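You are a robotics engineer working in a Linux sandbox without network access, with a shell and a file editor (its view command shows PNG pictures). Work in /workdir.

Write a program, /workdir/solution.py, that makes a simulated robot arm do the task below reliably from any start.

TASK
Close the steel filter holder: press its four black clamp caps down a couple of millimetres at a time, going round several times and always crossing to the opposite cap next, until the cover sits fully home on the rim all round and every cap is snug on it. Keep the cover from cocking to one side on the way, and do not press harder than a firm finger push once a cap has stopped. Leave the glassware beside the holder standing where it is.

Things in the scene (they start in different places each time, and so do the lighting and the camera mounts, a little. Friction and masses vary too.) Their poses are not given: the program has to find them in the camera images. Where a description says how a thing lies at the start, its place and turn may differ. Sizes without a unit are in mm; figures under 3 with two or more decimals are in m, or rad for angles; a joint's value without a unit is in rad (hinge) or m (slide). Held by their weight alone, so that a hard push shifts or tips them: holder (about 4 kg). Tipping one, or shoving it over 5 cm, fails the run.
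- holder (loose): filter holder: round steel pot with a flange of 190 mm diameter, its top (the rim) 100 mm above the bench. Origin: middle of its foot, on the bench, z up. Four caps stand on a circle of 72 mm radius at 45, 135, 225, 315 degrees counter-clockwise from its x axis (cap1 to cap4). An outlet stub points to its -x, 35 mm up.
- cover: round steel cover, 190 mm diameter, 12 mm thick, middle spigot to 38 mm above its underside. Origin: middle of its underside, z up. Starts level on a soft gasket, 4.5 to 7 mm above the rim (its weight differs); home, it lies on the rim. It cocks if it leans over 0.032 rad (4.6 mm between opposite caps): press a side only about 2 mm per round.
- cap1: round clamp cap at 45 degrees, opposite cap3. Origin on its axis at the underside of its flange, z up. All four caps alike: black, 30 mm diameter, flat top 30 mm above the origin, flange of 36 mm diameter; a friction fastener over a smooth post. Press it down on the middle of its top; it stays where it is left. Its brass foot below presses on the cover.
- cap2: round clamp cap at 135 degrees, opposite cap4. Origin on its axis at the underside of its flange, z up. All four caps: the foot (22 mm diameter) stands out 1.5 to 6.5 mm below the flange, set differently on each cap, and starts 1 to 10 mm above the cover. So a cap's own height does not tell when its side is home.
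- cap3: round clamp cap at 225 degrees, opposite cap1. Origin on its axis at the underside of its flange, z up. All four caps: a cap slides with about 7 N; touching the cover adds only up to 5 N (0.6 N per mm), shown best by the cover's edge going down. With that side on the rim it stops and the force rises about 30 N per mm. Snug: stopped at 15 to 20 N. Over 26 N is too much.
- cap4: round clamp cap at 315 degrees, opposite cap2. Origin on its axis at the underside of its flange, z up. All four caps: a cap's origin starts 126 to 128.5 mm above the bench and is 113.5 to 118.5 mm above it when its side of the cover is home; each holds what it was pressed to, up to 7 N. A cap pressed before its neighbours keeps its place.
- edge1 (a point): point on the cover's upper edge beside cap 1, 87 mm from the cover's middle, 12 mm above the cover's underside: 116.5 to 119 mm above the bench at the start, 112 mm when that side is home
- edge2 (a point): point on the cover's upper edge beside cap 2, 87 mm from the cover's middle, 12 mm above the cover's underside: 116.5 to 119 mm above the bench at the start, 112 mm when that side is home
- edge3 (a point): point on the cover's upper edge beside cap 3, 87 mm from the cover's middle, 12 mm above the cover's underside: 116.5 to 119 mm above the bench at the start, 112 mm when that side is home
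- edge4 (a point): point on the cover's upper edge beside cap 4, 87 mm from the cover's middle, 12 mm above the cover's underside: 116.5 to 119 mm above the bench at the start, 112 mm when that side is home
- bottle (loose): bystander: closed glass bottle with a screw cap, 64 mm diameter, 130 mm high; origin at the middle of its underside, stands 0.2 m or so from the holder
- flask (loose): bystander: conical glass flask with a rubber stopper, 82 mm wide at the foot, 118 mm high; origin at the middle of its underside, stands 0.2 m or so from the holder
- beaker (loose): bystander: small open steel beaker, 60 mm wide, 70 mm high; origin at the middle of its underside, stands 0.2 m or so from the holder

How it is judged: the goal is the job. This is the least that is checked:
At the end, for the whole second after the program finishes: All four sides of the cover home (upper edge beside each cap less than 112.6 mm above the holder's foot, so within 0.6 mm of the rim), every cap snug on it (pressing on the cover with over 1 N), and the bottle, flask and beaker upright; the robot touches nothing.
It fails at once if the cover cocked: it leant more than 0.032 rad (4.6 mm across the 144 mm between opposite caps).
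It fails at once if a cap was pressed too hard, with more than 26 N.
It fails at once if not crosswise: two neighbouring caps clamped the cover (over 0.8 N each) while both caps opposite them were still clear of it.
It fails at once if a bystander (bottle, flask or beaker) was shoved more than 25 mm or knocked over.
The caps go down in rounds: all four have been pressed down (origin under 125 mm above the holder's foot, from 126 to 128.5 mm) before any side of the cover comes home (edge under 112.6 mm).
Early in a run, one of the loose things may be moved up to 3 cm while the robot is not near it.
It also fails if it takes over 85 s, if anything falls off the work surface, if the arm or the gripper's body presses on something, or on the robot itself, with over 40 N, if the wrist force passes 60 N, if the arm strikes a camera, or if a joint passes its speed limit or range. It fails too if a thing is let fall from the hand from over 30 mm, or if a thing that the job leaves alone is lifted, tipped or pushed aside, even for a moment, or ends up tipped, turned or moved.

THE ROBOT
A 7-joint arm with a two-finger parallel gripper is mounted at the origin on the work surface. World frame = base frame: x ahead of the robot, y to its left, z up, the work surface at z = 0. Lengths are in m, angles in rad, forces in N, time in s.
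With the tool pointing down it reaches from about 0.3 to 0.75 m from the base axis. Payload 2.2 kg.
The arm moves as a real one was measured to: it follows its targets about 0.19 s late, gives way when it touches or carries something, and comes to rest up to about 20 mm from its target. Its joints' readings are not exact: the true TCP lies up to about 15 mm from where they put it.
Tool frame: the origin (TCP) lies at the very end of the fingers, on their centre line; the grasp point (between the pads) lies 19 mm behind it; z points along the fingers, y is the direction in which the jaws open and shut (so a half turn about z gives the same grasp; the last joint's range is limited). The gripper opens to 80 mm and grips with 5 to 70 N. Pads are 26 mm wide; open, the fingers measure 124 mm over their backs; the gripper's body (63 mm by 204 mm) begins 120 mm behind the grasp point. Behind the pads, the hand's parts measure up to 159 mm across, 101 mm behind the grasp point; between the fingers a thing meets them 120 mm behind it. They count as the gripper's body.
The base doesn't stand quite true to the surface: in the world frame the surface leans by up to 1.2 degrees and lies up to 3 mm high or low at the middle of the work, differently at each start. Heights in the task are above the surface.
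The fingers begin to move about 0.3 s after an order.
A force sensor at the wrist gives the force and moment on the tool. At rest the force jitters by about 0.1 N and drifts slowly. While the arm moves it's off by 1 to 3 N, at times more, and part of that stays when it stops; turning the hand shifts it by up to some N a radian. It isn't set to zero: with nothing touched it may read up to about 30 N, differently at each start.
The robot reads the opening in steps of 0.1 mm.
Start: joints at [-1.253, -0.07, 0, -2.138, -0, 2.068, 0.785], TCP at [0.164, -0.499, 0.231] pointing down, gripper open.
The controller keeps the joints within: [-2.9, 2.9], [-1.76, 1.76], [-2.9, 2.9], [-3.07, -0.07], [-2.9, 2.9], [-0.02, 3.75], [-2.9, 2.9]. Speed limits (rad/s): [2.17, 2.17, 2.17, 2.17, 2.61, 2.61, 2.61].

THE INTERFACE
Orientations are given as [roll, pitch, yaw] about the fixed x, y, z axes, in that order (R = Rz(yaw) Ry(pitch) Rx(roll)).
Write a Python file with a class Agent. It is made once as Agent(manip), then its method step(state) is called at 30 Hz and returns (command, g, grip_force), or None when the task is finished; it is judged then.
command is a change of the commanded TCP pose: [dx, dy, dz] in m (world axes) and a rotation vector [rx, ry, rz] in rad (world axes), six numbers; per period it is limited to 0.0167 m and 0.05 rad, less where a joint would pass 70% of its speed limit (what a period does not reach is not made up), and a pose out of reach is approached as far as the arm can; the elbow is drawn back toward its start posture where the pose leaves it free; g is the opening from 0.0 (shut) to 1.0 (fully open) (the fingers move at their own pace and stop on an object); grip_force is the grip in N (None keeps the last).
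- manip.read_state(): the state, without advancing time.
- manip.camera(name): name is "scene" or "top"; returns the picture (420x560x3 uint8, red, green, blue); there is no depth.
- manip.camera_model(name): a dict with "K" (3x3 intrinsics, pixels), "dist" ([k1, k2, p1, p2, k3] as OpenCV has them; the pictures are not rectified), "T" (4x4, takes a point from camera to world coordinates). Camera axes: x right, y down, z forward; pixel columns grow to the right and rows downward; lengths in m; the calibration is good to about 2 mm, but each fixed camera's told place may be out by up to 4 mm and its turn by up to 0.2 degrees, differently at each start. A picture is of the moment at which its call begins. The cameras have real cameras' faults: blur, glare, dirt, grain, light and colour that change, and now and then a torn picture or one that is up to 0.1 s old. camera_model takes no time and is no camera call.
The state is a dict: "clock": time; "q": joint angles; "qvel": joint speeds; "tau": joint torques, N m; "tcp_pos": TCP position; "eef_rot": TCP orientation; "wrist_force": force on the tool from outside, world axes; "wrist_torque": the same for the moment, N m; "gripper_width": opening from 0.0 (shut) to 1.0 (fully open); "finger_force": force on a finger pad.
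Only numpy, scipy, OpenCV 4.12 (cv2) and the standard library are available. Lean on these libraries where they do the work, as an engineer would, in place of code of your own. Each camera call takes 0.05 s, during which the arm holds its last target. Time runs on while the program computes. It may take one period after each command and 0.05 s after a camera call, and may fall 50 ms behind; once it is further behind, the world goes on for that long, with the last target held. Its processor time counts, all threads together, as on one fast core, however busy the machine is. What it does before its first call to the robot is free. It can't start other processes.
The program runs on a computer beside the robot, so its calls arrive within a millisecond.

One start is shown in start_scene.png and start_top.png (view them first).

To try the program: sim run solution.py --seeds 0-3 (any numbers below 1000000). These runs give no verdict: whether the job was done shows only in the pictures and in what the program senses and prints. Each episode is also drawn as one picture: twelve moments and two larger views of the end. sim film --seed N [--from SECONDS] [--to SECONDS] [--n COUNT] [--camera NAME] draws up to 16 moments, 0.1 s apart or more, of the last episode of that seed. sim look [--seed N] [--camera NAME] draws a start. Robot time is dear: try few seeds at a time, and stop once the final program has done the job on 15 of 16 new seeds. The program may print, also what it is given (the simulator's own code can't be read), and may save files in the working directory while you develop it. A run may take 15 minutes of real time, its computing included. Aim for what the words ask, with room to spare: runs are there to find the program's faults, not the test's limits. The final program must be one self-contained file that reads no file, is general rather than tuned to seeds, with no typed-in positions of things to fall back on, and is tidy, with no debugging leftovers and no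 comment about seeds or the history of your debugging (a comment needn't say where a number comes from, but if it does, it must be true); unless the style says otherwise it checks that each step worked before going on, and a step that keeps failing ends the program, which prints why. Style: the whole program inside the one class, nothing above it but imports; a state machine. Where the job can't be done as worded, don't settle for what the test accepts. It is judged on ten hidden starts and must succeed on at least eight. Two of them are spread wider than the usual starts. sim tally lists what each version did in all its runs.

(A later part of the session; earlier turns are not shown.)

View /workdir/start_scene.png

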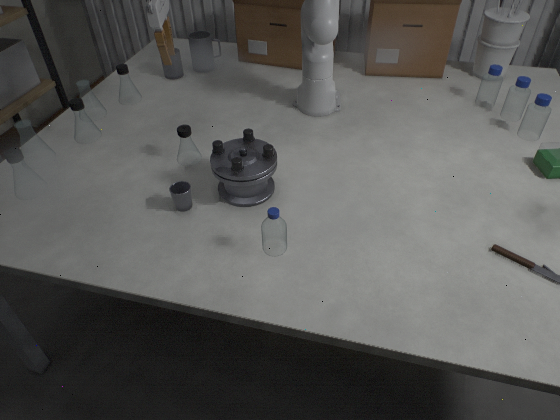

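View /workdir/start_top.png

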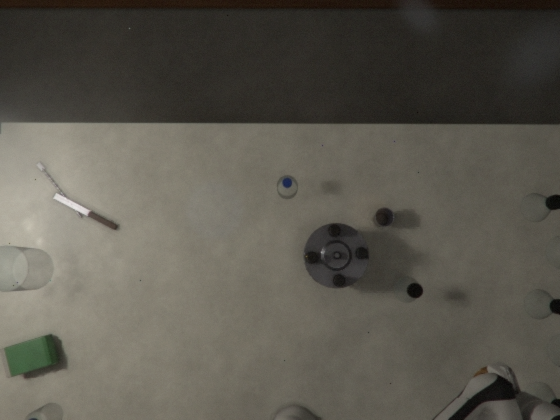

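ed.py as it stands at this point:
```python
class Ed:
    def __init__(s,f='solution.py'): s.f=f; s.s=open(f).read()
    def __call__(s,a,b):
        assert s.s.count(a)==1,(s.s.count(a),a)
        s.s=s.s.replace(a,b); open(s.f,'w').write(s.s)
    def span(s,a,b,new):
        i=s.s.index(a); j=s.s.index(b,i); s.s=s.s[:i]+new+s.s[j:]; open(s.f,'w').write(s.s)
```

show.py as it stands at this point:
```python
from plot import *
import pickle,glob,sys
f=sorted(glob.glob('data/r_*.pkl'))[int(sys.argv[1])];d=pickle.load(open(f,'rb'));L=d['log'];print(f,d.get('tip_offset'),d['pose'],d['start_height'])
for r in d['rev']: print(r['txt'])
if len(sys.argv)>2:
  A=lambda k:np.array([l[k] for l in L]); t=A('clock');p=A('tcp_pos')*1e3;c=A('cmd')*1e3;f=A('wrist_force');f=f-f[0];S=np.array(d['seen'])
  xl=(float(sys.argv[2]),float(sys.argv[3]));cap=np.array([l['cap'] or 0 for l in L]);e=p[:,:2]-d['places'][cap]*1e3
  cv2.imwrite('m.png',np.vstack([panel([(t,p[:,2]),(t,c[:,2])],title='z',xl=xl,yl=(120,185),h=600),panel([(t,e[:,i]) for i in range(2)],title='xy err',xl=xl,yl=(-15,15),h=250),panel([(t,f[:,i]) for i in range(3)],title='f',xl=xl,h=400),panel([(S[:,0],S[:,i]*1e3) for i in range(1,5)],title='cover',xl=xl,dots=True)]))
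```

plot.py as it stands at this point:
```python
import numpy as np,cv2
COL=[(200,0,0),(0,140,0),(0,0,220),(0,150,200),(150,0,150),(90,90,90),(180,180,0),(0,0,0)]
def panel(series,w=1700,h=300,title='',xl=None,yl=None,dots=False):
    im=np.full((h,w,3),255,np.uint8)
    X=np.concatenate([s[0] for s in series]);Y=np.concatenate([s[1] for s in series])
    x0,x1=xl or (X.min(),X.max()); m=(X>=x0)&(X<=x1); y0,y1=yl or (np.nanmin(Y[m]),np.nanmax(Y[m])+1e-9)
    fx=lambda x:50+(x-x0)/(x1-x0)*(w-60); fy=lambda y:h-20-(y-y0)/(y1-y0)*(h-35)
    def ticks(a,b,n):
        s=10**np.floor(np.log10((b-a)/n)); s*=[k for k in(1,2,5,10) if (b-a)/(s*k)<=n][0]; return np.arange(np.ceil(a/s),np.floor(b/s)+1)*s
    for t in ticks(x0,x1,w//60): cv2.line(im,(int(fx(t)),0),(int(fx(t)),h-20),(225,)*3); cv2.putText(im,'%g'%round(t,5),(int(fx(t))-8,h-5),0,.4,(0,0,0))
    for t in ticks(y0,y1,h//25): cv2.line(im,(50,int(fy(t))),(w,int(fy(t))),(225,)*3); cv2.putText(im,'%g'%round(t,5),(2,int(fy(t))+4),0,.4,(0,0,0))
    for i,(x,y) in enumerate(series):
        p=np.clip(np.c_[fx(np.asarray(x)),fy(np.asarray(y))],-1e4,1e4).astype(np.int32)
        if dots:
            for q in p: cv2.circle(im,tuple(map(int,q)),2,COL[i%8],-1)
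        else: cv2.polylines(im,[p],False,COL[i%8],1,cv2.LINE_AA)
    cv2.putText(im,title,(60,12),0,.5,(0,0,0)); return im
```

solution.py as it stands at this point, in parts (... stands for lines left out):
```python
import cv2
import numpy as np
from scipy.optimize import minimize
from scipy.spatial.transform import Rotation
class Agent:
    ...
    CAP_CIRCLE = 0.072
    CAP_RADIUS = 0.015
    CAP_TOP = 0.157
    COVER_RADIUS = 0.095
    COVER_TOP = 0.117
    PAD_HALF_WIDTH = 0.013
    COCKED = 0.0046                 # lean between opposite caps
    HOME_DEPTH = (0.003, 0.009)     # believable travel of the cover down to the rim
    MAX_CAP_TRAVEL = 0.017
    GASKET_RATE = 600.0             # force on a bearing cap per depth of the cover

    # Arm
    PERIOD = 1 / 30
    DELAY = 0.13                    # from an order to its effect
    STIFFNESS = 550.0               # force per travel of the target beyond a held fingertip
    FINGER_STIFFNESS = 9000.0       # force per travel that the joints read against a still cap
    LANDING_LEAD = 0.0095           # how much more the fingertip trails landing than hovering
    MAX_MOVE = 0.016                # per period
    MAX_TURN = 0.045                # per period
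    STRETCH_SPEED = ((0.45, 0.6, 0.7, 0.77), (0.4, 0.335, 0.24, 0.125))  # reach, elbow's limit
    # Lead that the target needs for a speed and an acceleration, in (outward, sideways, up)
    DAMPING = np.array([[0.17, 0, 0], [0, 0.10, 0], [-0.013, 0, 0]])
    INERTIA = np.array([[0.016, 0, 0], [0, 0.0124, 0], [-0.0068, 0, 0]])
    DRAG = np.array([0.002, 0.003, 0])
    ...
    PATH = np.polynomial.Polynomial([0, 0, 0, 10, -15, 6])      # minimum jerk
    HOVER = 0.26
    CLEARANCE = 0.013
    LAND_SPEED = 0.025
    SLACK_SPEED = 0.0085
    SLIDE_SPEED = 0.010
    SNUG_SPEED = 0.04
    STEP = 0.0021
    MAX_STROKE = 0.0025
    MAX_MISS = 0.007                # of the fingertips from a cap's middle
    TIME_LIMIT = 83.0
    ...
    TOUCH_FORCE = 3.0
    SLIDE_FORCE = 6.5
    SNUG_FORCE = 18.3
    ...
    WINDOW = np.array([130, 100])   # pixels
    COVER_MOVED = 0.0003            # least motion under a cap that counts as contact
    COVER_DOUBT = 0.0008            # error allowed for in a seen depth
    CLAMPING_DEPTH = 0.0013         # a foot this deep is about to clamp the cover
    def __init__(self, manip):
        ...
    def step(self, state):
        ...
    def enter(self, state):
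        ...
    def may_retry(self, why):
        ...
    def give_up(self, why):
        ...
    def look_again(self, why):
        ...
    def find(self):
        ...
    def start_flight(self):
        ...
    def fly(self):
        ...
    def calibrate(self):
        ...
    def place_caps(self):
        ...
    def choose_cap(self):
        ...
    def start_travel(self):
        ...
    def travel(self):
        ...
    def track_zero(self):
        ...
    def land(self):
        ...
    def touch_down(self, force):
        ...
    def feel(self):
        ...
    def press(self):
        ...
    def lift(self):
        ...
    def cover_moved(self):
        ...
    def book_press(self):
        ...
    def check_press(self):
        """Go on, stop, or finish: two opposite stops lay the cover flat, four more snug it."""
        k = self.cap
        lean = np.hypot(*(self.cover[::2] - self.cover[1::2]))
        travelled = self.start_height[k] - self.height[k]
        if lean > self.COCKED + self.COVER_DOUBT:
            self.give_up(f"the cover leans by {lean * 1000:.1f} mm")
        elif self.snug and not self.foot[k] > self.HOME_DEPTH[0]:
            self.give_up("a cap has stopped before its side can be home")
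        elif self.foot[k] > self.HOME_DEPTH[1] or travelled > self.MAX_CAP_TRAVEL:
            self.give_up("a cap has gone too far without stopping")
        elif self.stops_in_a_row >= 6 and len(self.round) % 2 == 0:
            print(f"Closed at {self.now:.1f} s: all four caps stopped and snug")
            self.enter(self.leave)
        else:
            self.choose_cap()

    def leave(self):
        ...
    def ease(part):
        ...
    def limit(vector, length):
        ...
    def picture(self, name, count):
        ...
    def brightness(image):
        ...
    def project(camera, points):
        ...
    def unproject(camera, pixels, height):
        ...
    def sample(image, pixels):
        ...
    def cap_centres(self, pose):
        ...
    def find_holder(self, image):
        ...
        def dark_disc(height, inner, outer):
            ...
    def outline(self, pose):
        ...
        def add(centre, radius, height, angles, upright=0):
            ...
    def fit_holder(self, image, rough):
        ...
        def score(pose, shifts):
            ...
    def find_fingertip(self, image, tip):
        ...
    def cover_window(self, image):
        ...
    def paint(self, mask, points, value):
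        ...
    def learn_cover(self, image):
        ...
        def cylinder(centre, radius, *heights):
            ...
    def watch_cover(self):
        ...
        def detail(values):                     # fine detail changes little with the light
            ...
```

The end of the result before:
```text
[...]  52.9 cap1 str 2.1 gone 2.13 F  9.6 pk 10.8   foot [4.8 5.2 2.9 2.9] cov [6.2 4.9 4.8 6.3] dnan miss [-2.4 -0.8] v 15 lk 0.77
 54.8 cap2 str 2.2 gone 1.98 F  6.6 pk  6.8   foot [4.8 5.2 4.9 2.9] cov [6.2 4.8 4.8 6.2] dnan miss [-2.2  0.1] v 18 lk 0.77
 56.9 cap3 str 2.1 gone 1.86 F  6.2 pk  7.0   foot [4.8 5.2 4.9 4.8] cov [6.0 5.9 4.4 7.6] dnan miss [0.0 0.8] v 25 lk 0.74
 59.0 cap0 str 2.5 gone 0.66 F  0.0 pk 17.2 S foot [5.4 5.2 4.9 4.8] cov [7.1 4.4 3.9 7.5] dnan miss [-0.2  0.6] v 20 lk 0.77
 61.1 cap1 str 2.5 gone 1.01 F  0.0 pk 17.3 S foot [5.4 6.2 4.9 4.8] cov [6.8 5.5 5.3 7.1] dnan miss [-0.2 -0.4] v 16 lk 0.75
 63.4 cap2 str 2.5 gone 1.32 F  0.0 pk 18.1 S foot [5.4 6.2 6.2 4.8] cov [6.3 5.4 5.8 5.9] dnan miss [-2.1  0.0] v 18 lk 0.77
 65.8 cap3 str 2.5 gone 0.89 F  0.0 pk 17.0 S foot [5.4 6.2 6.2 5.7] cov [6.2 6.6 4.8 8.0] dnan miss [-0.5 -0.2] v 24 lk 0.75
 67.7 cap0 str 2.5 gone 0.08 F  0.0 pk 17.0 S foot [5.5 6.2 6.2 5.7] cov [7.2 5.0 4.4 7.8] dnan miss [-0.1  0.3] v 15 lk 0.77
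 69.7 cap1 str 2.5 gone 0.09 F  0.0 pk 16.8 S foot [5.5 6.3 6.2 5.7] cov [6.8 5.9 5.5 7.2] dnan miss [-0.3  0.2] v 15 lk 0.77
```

```bash
cd /workdir; python3 - <<'E'
from ed import Ed
r=Ed()
r("""        elif self.watch_cover():
            self.failures.clear()""","""        elif not self.can_cock or self.watch_cover():
            self.failures.clear()""")
r("""        self.slide_forces, self.cover_before = [], []
""","""        self.can_cock = not self.foot.min() > self.SAFE_DEPTH
        self.slide_forces, self.cover_before = [], []
""")
r("""        elif self.cover[k] < min(self.foot[k] + gone - 0.0015, self.CLAMPING_DEPTH):
            self.foot[k], self.first, self.round = np.nan, None, []     # it was clear after all
        else:                                   # a foot cannot be below the cover
            self.foot[k] = min(self.foot[k] + gone, self.cover[k] + self.COVER_DOUBT)
""","""        else:
            self.foot[k] += gone
            if self.can_cock and self.cover[k] < min(self.foot[k] - 0.0015, self.CLAMPING_DEPTH):
                self.foot[k], self.first, self.round = np.nan, None, []  # it was clear after all
""")
r("        if lean > self.COCKED + self.COVER_DOUBT:","        if self.can_cock and lean > self.COCKED + self.COVER_DOUBT:")
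r("not self.foot[k] > self.HOME_DEPTH[0]","not self.foot[k] > self.LEAST_HOME_DEPTH")
r("self.foot[k] > self.HOME_DEPTH[1] or travelled","travelled")
r("    HOME_DEPTH = (0.003, 0.009)     # believable travel of the cover down to the rim\n","    SAFE_DEPTH = 0.0025             # with every foot this deep, the rim leaves no room to cock\n    LEAST_HOME_DEPTH = 0.003        # least believable travel of the cover down to the rim\n")
E
cat > probe_tail.py <<'E'


_B=Agent
class Agent(_B):
    gen=None
    def leave(s):
        if s.gen is None: s.gen=s.probe()
        try: next(s.gen)
        except StopIteration: s.state=None
    def go(s,p,T):
        p0=s.target.copy()
        for i in range(int(T*30)+1): s.target=p0+s.ease(i/T/30)*(p-p0); yield
    def probe(s):
        s.tp=s.now
        for k in (s.cap^3,):
            c=np.r_[s.places[k]+s.aim[k],s.height[k]]
            yield from s.go(s.target+[0,0,.01],.2)
            yield from s.go(c+[0,0,.02],1.)
            F=lambda:s.history[-1,2]-s.zero
            while F()<3: s.target=s.target-[0,0,.0006]; yield
            for top in (11.5,11.5,17.5,17.5):
                while F()<top: s.target=s.target-[0,0,.0004]; yield
                while F()>5: s.target=s.target+[0,0,.0008]; yield
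            yield from s.go(c+[0,0,.03],.3)
E
cat solution.py dbg_tail.py probe_tail.py > probe3.py; sim run probe3.py --seeds 2 | grep -v drawn; python3 show.py -1 | tail -8
python3 - <<'E'
from plot import *
import pickle,glob
d=pickle.load(open(sorted(glob.glob('data/r_*.pkl'))[-1],'rb'));L=[l for l in d['log'] if l['clock']>d['tp']+1.2]
A=lambda k:np.array([l[k] for l in L]);F=A('wrist_force')[:,2]-d['zero'];z=A('tcp_pos')[:,2]*1e3;t=A('clock');m=F>3
cv2.imwrite('m.png',np.vstack([panel([(t[m],F[m])]),panel([(t[m],(z+F/9.5)[m])],h=400),panel([(F[m],(z+F/9.5)[m])],h=500)]))
E
```

View /workdir/m.png

```text
seed 2: ran (76.58 s, 0.1 s of it while the program computed)
  peaks (forces smoothed over 0.04 s; joint_speed as a share of its limit): {'wrist_N': 19.18, 'joint_speed': 0.59}
  printed:
    Closed at 59.1 s: all four caps stopped and snug
    /workdir/data/r_1799223875067.pkl
1 run
 43.8 cap1 str 2.0 gone 1.71 F  6.4 pk  6.7   foot [2.8 4.9 5.1 5.4] cov [3.1 3.2 2.9 3.5] dnan miss [-1.0  0.4] v 18 lk 0.88
 45.9 cap0 str 2.4 gone 1.96 F  6.2 pk  6.7   foot [4.8 4.9 5.1 5.4] cov [3.1 3.2 2.9 3.5] dnan miss [-1.1  0.1] v 24 lk 0.88
 47.9 cap3 str 2.5 gone 1.78 F 12.3 pk 17.5 S foot [4.8 4.9 5.1 7.1] cov [3.1 3.2 2.9 3.5] dnan miss [-1.1  0.1] v 17 lk 0.88
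 50.1 cap2 str 2.5 gone 2.38 F 11.8 pk 17.5 S foot [4.8 4.9 7.5 7.1] cov [3.1 3.2 2.9 3.5] dnan miss [-0.3 -0.0] v 19 lk 0.88
 52.6 cap1 str 2.5 gone 2.72 F  6.4 pk 18.1 S foot [4.8 7.7 7.5 7.1] cov [3.1 3.2 2.9 3.5] dnan miss [-0.5 -0.1] v 19 lk 0.88
 55.4 cap0 str 2.5 gone 1.95 F  6.4 pk 17.2 S foot [6.7 7.7 7.5 7.1] cov [3.1 3.2 2.9 3.5] dnan miss [-0.2  0.4] v 24 lk 0.88
 57.2 cap3 str 2.5 gone 0.19 F  0.0 pk 17.3 S foot [6.7 7.7 7.5 7.3] cov [3.1 3.2 2.9 3.5] dnan miss [-0.5  0.0] v 10 lk 0.88
 59.1 cap2 str 2.5 gone 0.18 F  0.0 pk 17.0 S foot [6.7 7.7 7.7 7.3] cov [3.1 3.2 2.9 3.5] dnan miss [-0.5 -0.0] v 17 lk 0.88
```

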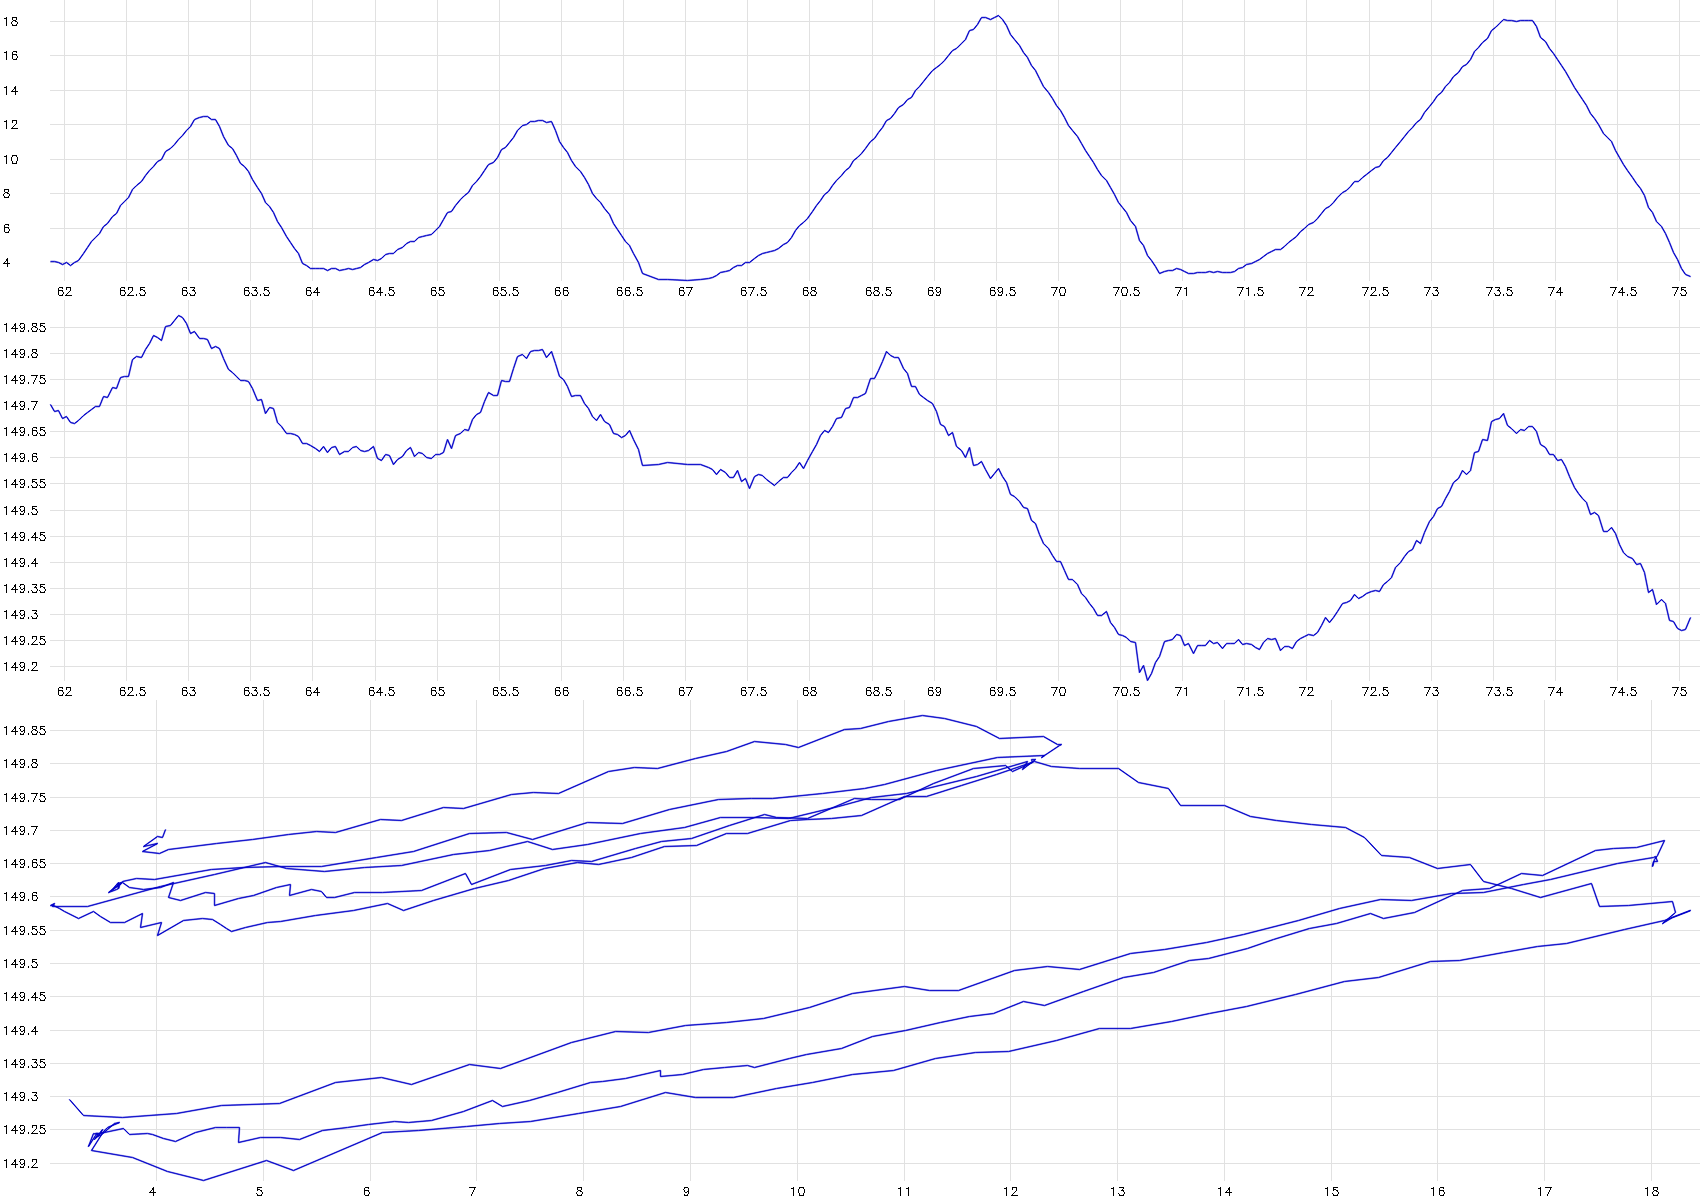

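```bash
cd /workdir; python3 - <<'E'
from ed import Ed
r=Ed()
r("FINGER_STIFFNESS = 9000.0 ","FINGER_STIFFNESS = 11000.0")
r("""        elif self.stops_in_a_row >= 6 and len(self.round) % 2 == 0:""","""        elif self.stops_in_a_row >= (6 if hurried else 8) and len(self.round) % 2 == 0:""")
r("""        travelled = self.start_height[k] - self.height[k]
""","""        travelled = self.start_height[k] - self.height[k]
        hurried = self.now > self.TIME_LIMIT - 8
""")
r('''"""Go on, stop, or finish: two opposite stops lay the cover flat, four more snug it."""''','''"""Go on, give up, or finish.

        Two opposite stops lay the cover flat and four more snug the caps on it; given time,
        the second round of stops is completed.
        """''')
E
sed -n 84,420p solution.py; awk 'length>100' solution.py
```

```text
        self.cover = np.zeros(4)                # seen depth of the cover at each cap
        self.foot = np.full(4, np.nan)          # depth of each foot, nan until it meets the cover
        self.first = None                       # the cap that begins each closing round
        self.round = []                         # the caps still to press in this one
        self.level = 0.0                        # the depth they go to
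        self.stopped = np.zeros(4, bool)
        self.stops_in_a_row = 0

    # ------------------------------------------------------------------ state machine

    def step(self, state):
        last = self.history[-1, 0] if len(self.history) else state["clock"] - self.PERIOD
        self.dt = min(state["clock"] - last, 3 * self.PERIOD)
        self.now = state["clock"]
        self.tip = np.array(state["tcp_pos"])
        self.hand = Rotation.from_euler("xyz", state["eef_rot"])
        if self.target is None:
            self.target, self.target_turn = self.tip.copy(), self.hand
            self.sent, self.sent_turn = self.tip.copy(), self.hand
        self.history = np.vstack([self.history[-29:],
                                  [self.now, self.tip[2], state["wrist_force"][2], self.sent[2]]])
        if self.now > self.TIME_LIMIT and self.state not in (self.leave, None):
            self.give_up("out of time")
        self.state()
        if self.state is None:
            return None
        move = self.limit(self.target - self.sent, self.MAX_MOVE)
        reach = np.linalg.norm(self.sent[:2])
        stretch = abs(move[:2] @ self.sent[:2] / reach + 0.3 * move[2])
        move *= min(1.0, np.interp(reach, *self.STRETCH_SPEED) * self.PERIOD / (stretch + 1e-9))
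        turn = self.limit((self.target_turn * self.sent_turn.inv()).as_rotvec(), self.MAX_TURN)
        self.sent = self.sent + move
        self.sent_turn = Rotation.from_rotvec(turn) * self.sent_turn
        return np.r_[move, turn], 0.0, 40.0

    def enter(self, state):
        self.state, self.since = state, self.now
        self.origin = self.target.copy()

    def may_retry(self, why):
        """Count a failure; the third of one kind ends the program."""
        self.failures[why] = self.failures.get(why, 0) + 1
        if self.failures[why] >= 3:
            self.give_up(why)
        return self.failures[why] < 3

    def give_up(self, why):
        print(f"Stopped at {self.now:.1f} s: {why}")
        self.enter(self.leave)

    def look_again(self, why):
        """Find the holder afresh while the cover is untouched, else make a new landing."""
        if not self.may_retry(why):
            return
        if np.isnan(self.foot).all():
            self.target[2] = self.top_height + 2 * self.CLEARANCE - self.sag
            self.height[:] = self.start_height[:] = np.nan
            self.start_flight()
        else:
            self.start_travel()

    def find(self):
        """Find the holder roughly, from above."""
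        self.pose = self.find_holder(self.picture("top", 2))
        if self.pose is None:
            self.may_retry("the top camera does not show the holder")
        else:
            self.start_flight()

    def start_flight(self):
        x, y = self.scene["T"][:2, 3] - self.pose[:2]
        facing_camera = Rotation.from_euler("xyz", [np.pi, 0, np.arctan2(y, x)])
        self.first_turn = self.target_turn
        self.turn = (facing_camera * self.first_turn.inv()).as_rotvec()
        self.goal = np.r_[self.pose[:2], self.HOVER]
        self.duration = max(np.linalg.norm(self.goal - self.target) / 0.29,
                            np.linalg.norm(self.turn) / 0.8, 1.0)
        self.enter(self.fly)

    def fly(self):
        """Hover over the holder with the V of the shut fingers facing the scene camera."""
        part = self.ease((self.now - self.since) / self.duration)
        self.target = self.origin + part * (self.goal - self.origin)
        self.target_turn = Rotation.from_rotvec(part * self.turn) * self.first_turn
        if self.now - self.since > self.duration + 0.45:
            self.enter(self.calibrate)

    def calibrate(self):
        """Find holder and fingertip in one picture, so that the camera's errors cancel."""
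        image = self.picture("scene", 5)
        pose = self.fit_holder(image, self.pose)
        offset = self.find_fingertip(image, (self.tip + self.manip.read_state()["tcp_pos"]) / 2)
        if pose is None:
            self.may_retry("the scene camera does not show the holder")
        elif offset is None:
            self.may_retry("the scene camera does not show the fingertips")
        else:
            self.pose, self.tip_offset = pose, offset
            self.zero = self.history[-6:, 2].mean()
            self.sag = self.tip[2] - self.target[2]
            self.aim[:] = 0.8 * (self.target - self.tip)[:2]
            self.learn_cover(image)
            self.place_caps()
            self.cap = None
            self.choose_cap()

    def place_caps(self):
        """The camera fixes the caps across its line of sight, the touches along it."""
        middle = np.r_[self.pose[:2], self.CAP_TOP]
        sight = middle - self.scene["T"][:3, 3]
        self.top_height = self.CAP_TOP - self.tip_offset[2]
        shift = -self.tip_offset[:2]
        if not np.isnan(self.start_height).all():
            felt = np.nanmean(self.start_height) + self.SLIDE_FORCE / self.FINGER_STIFFNESS
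            shift = shift + sight[:2] / sight[2] * (felt - self.top_height)
            self.top_height = felt
        self.places = self.cap_centres(self.pose) + shift

    def choose_cap(self):
        """Pick the next cap in crosswise order, and how far it is to go."""
        clear = np.isnan(self.foot)
        if clear.any():
            cap = 0 if self.cap is None else (self.cap + 1) % 4
            while not clear[cap]:
                cap = (cap + 1) % 4
            for k in np.flatnonzero(clear):
                if self.foot[k ^ 1] > self.CLAMPING_DEPTH:
                    cap = k                     # answer a clamping cap before any neighbour
            self.stroke = self.STEP
        else:
            if not self.round:
                if self.first is None:          # begin across from the deepest foot
                    self.first = int(self.foot.argmax()) ^ 1
                self.round = [self.first ^ k for k in range(4)]
                self.level = min(self.foot.mean(), self.foot.min() + 0.0005) + self.STEP
            cap = self.round.pop(0)
            self.stroke = np.clip(self.level - self.foot[cap], 0.0005, self.MAX_STROKE)
            if self.stopped.any() or self.level > 0.0062:
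                self.stroke = self.MAX_STROKE   # the rim is near and ends the stroke
        self.cap = cap
        self.start_travel()

    def start_travel(self):
        k = self.cap
        self.doubt = 0.0025                     # how far the cap's top may be from its height
        self.expected_height = self.height[k]
        if np.isnan(self.height[k]):
            self.doubt = 0.019 if np.isnan(self.height).all() else 0.007
            self.expected_height = self.top_height
        arrive = self.expected_height + self.doubt - self.sag
        self.goal = np.r_[self.places[k] + self.aim[k], arrive]
        self.target[2] = max(self.target[2], self.expected_height + self.CLEARANCE - self.sag)
        self.from_hover = self.target[2] - arrive > 0.03
        reach = np.linalg.norm([self.target[:2], self.goal[:2]], axis=1)
        self.duration = max(1.0 if self.from_hover else 0.5,
                            0.3 + 3.3 * np.linalg.norm(self.goal - self.target),
                            1.9 * np.ptp(reach) / np.interp(reach.mean(), *self.STRETCH_SPEED))
        self.enter(self.travel)
        self.travel()

    def travel(self):
        """Cross to the next cap with the arm's lag fed forward, sinking in the latter half."""
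        u = min((self.now - self.since + self.PERIOD) / self.duration, 1)
        way = self.goal - self.origin
        out = np.r_[self.target[:2], 0] / np.linalg.norm(self.target[:2])
        axes = np.array([out, np.cross([0, 0, 1], out), [0, 0, 1]])
        local = axes @ (way * [1, 1, 0])
        speed = local * self.PATH.deriv(1)(u) / self.duration
        acceleration = local * self.PATH.deriv(2)(u) / self.duration ** 2
        lead = self.DAMPING @ speed + self.INERTIA @ acceleration + self.DRAG * np.tanh(speed / 0.02)
        sink = self.ease(u) if self.from_hover else max(u - 0.4, 0) / 0.6
        self.target = self.origin + way * [self.PATH(u), self.PATH(u), sink] + lead @ axes
        if u > 0.3:
            self.track_zero()
        if u >= 1:
            self.enter(self.land)

    def track_zero(self):
        """Average the force read in free air."""
        self.zero += 0.04 * (self.history[-1, 2] - self.zero)

    def land(self):
        """Come down gently, steering for the cap's middle, until the cap is felt."""
        elapsed = self.now - self.since
        self.target[2] -= self.LAND_SPEED * self.dt
        force = self.history[-2:, 2].min() - self.zero
        above = self.tip[2] - self.expected_height
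        if elapsed > 0.1 and force < 1.5:
            self.target[:2] += 2.0 * self.dt * (self.places[self.cap] - self.tip[:2])
        if np.isnan(self.height[self.cap]):
            touched = force > self.TOUCH_FORCE and elapsed > 0.15
        else:
            touched = above < 0.0008 or (above < self.doubt and force > self.TOUCH_FORCE)
        if touched:
            self.touch_down(force)
        elif above < -self.doubt - 0.003 or force > 12 or elapsed > 4:
            self.look_again("a cap is not where it was seen")
        elif above > self.doubt:
            self.track_zero()

    def touch_down(self, force):
        k = self.cap
        better = self.target[:2] - self.places[k] + 0.5 * (self.places[k] - self.tip[:2])
        self.aim += 0.4 * (better - self.aim[k])
        self.aim[k] = better
        self.sag += 0.2 * (self.tip[2] - self.target[2] - self.LANDING_LEAD - self.sag)
        if np.isnan(self.height[k]):
            self.height[k] = self.tip[2] - max(self.friction - force, 0) / self.FINGER_STIFFNESS
            self.start_height[k] = self.height[k]
            self.place_caps()
        if np.linalg.norm(self.places[k] - self.tip[:2]) > self.MAX_MISS:
            if self.may_retry("the fingertips keep landing off the middle of a cap"):
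                self.start_travel()
            return
        pairs = self.foot[::2] + self.foot[1::2]
        self.bearing = bool(pairs[k // 2] > pairs[1 - k // 2] - 0.001)
        self.slide_force = self.friction + (self.GASKET_RATE * self.foot[k] if self.bearing else 0)
        self.can_cock = not self.foot.min() > self.SAFE_DEPTH
        self.slide_forces, self.cover_before = [], []
        self.lowest, self.peak = np.inf, 0.0
        self.enter(self.press)
        self.press()

    def feel(self):
        """The force on the cap, and the fingertip's recent heights with the flex taken out."""
        _, heights, forces, _ = self.history.T
        unflexed = heights + (forces - self.zero - self.friction) / self.FINGER_STIFFNESS
        force = forces[-2:].mean() - self.zero
        self.peak = max(self.peak, force)
        if forces[-1] - self.zero > self.TOUCH_FORCE:
            self.lowest = min(self.lowest, unflexed[-1])
        return force, unflexed

    def press(self):
        """Slide the cap by its stroke, or until it meets the cover, or until it is snug."""
        k, elapsed = self.cap, self.now - self.since
        times, targets = self.history[:, 0], self.history[:, 3]
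        force, unflexed = self.feel()
        gone = self.height[k] - unflexed[-1]
        speed = (np.interp(self.now - 0.1, times, unflexed) - unflexed[-1]) / 0.1
        sliding = elapsed > 0.15 and speed > 0.002 and gone > 0.0002 and force > self.TOUCH_FORCE
        if sliding:
            self.slide_forces.append(force)
        pending = np.interp(self.now - self.DELAY, times, targets) - self.target[2]
        excess = force - self.slide_force - self.bearing * self.GASKET_RATE * max(gone, 0)

        slack, met = np.isnan(self.foot[k]), False
        if slack and (len(self.cover_before) < 2 or gone > 0.0001):
            if self.watch_cover():
                if not self.cover_before or (len(self.cover_before) < 2 and gone < 0.0003):
                    self.cover_before.append(self.cover[k])
                met = self.cover_moved() > self.COVER_MOVED
            elif not self.cover_before and elapsed > 0.05:
                return self.look_again("the cover is not where it was seen")
        self.snug = force > 14 and force + self.STIFFNESS * pending > self.SNUG_FORCE
        if sliding:
            gone += speed * (self.DELAY + (0.08 if slack else 0.01))
        elif excess > 2:                        # against the rim: go on to snug
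            gone -= 0.0005
        if self.snug or met or gone >= self.stroke:
            self.enter(self.lift)
            self.lift()
        elif elapsed > 4:
            self.give_up("a cap neither slides nor stops")
        else:
            rate = self.SLACK_SPEED if slack else self.SLIDE_SPEED * (1.7 if self.bearing else 1)
            if self.stopped[k]:
                rate = self.SNUG_SPEED
            elif not self.slide_forces:         # still loading: make up the missing force
                wanted = rate * self.DELAY + (0.3 - excess) / self.STIFFNESS
                rate = max(rate, (wanted - pending) / (0.12 if slack else 0.06))
            if elapsed > 0.15 and not slack:
                rate += 0.008 * max(excess - 0.3, 0)
            self.target[2] -= min(rate, self.LAND_SPEED if slack else self.SNUG_SPEED) * self.dt

    def lift(self):
        """Let go at once, then look at what the press has done."""
        self.feel()
        self.target[2] = self.height[self.cap] + self.CLEARANCE - self.sag
        if self.now - self.since < self.DELAY:
            return
        if self.peak < 0.65 * self.friction:
            self.look_again("a cap does not resist")
        elif not self.can_cock or self.watch_cover():
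            self.failures.clear()
            self.book_press()
            self.check_press()
        else:
            self.may_retry("the cover cannot be seen")

    def cover_moved(self):
        """How far the cover has gone down at this cap during the press."""
        return self.cover[self.cap] - np.mean(self.cover_before or self.cover[self.cap])

    def book_press(self):
        """Update the cap's height and the depth of its foot."""
        k = self.cap
        gone = self.height[k] - self.lowest
        self.height[k] = self.lowest
        if np.isnan(self.foot[k]):
            moved = self.cover_moved()
            if 0.5 < moved / self.COVER_MOVED < 1.7 and self.watch_cover():
                moved = (moved + self.cover_moved()) / 2
            if moved > self.COVER_MOVED:
                self.foot[k] = self.cover[k]
            elif len(self.slide_forces) > 1:
                self.friction += 0.3 * (np.median(self.slide_forces) - self.friction)
        else:
            self.foot[k] += gone
            if self.can_cock and self.cover[k] < min(self.foot[k] - 0.0015, self.CLAMPING_DEPTH):
                self.foot[k], self.first, self.round = np.nan, None, []  # it was clear after all
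        self.stopped[k] = self.snug
        self.stops_in_a_row = self.stops_in_a_row + 1 if self.snug else 0

    def check_press(self):
        """Go on, give up, or finish.

        Two opposite stops lay the cover flat and four more snug the caps on it; given time,
        the second round of stops is completed.
        """
        k = self.cap
        lean = np.hypot(*(self.cover[::2] - self.cover[1::2]))
        travelled = self.start_height[k] - self.height[k]
        hurried = self.now > self.TIME_LIMIT - 8
        if self.can_cock and lean > self.COCKED + self.COVER_DOUBT:
            self.give_up(f"the cover leans by {lean * 1000:.1f} mm")
        elif self.snug and not self.foot[k] > self.LEAST_HOME_DEPTH:
            self.give_up("a cap has stopped before its side can be home")
        elif travelled > self.MAX_CAP_TRAVEL:
            self.give_up("a cap has gone too far without stopping")
        elif self.stops_in_a_row >= (6 if hurried else 8) and len(self.round) % 2 == 0:
            print(f"Closed at {self.now:.1f} s: all four caps stopped and snug")
            self.enter(self.leave)
        else:
            self.choose_cap()

    def leave(self):
        lead = self.DAMPING @ speed + self.INERTIA @ acceleration + self.DRAG * np.tanh(speed / 0.02)
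        spot = 0.5 * np.tanh(2 * dark_disc(self.CAP_TOP - 0.007, (0, 0.014), (0.018, 0.025)).clip(0))
        orange = self.sample(np.float32(image[..., 0] - image[..., 2]), self.project(self.scene, plane))
        self.flow = self.project(self.scene, points - [0, 0, 0.001]) - self.project(self.scene, points)
```

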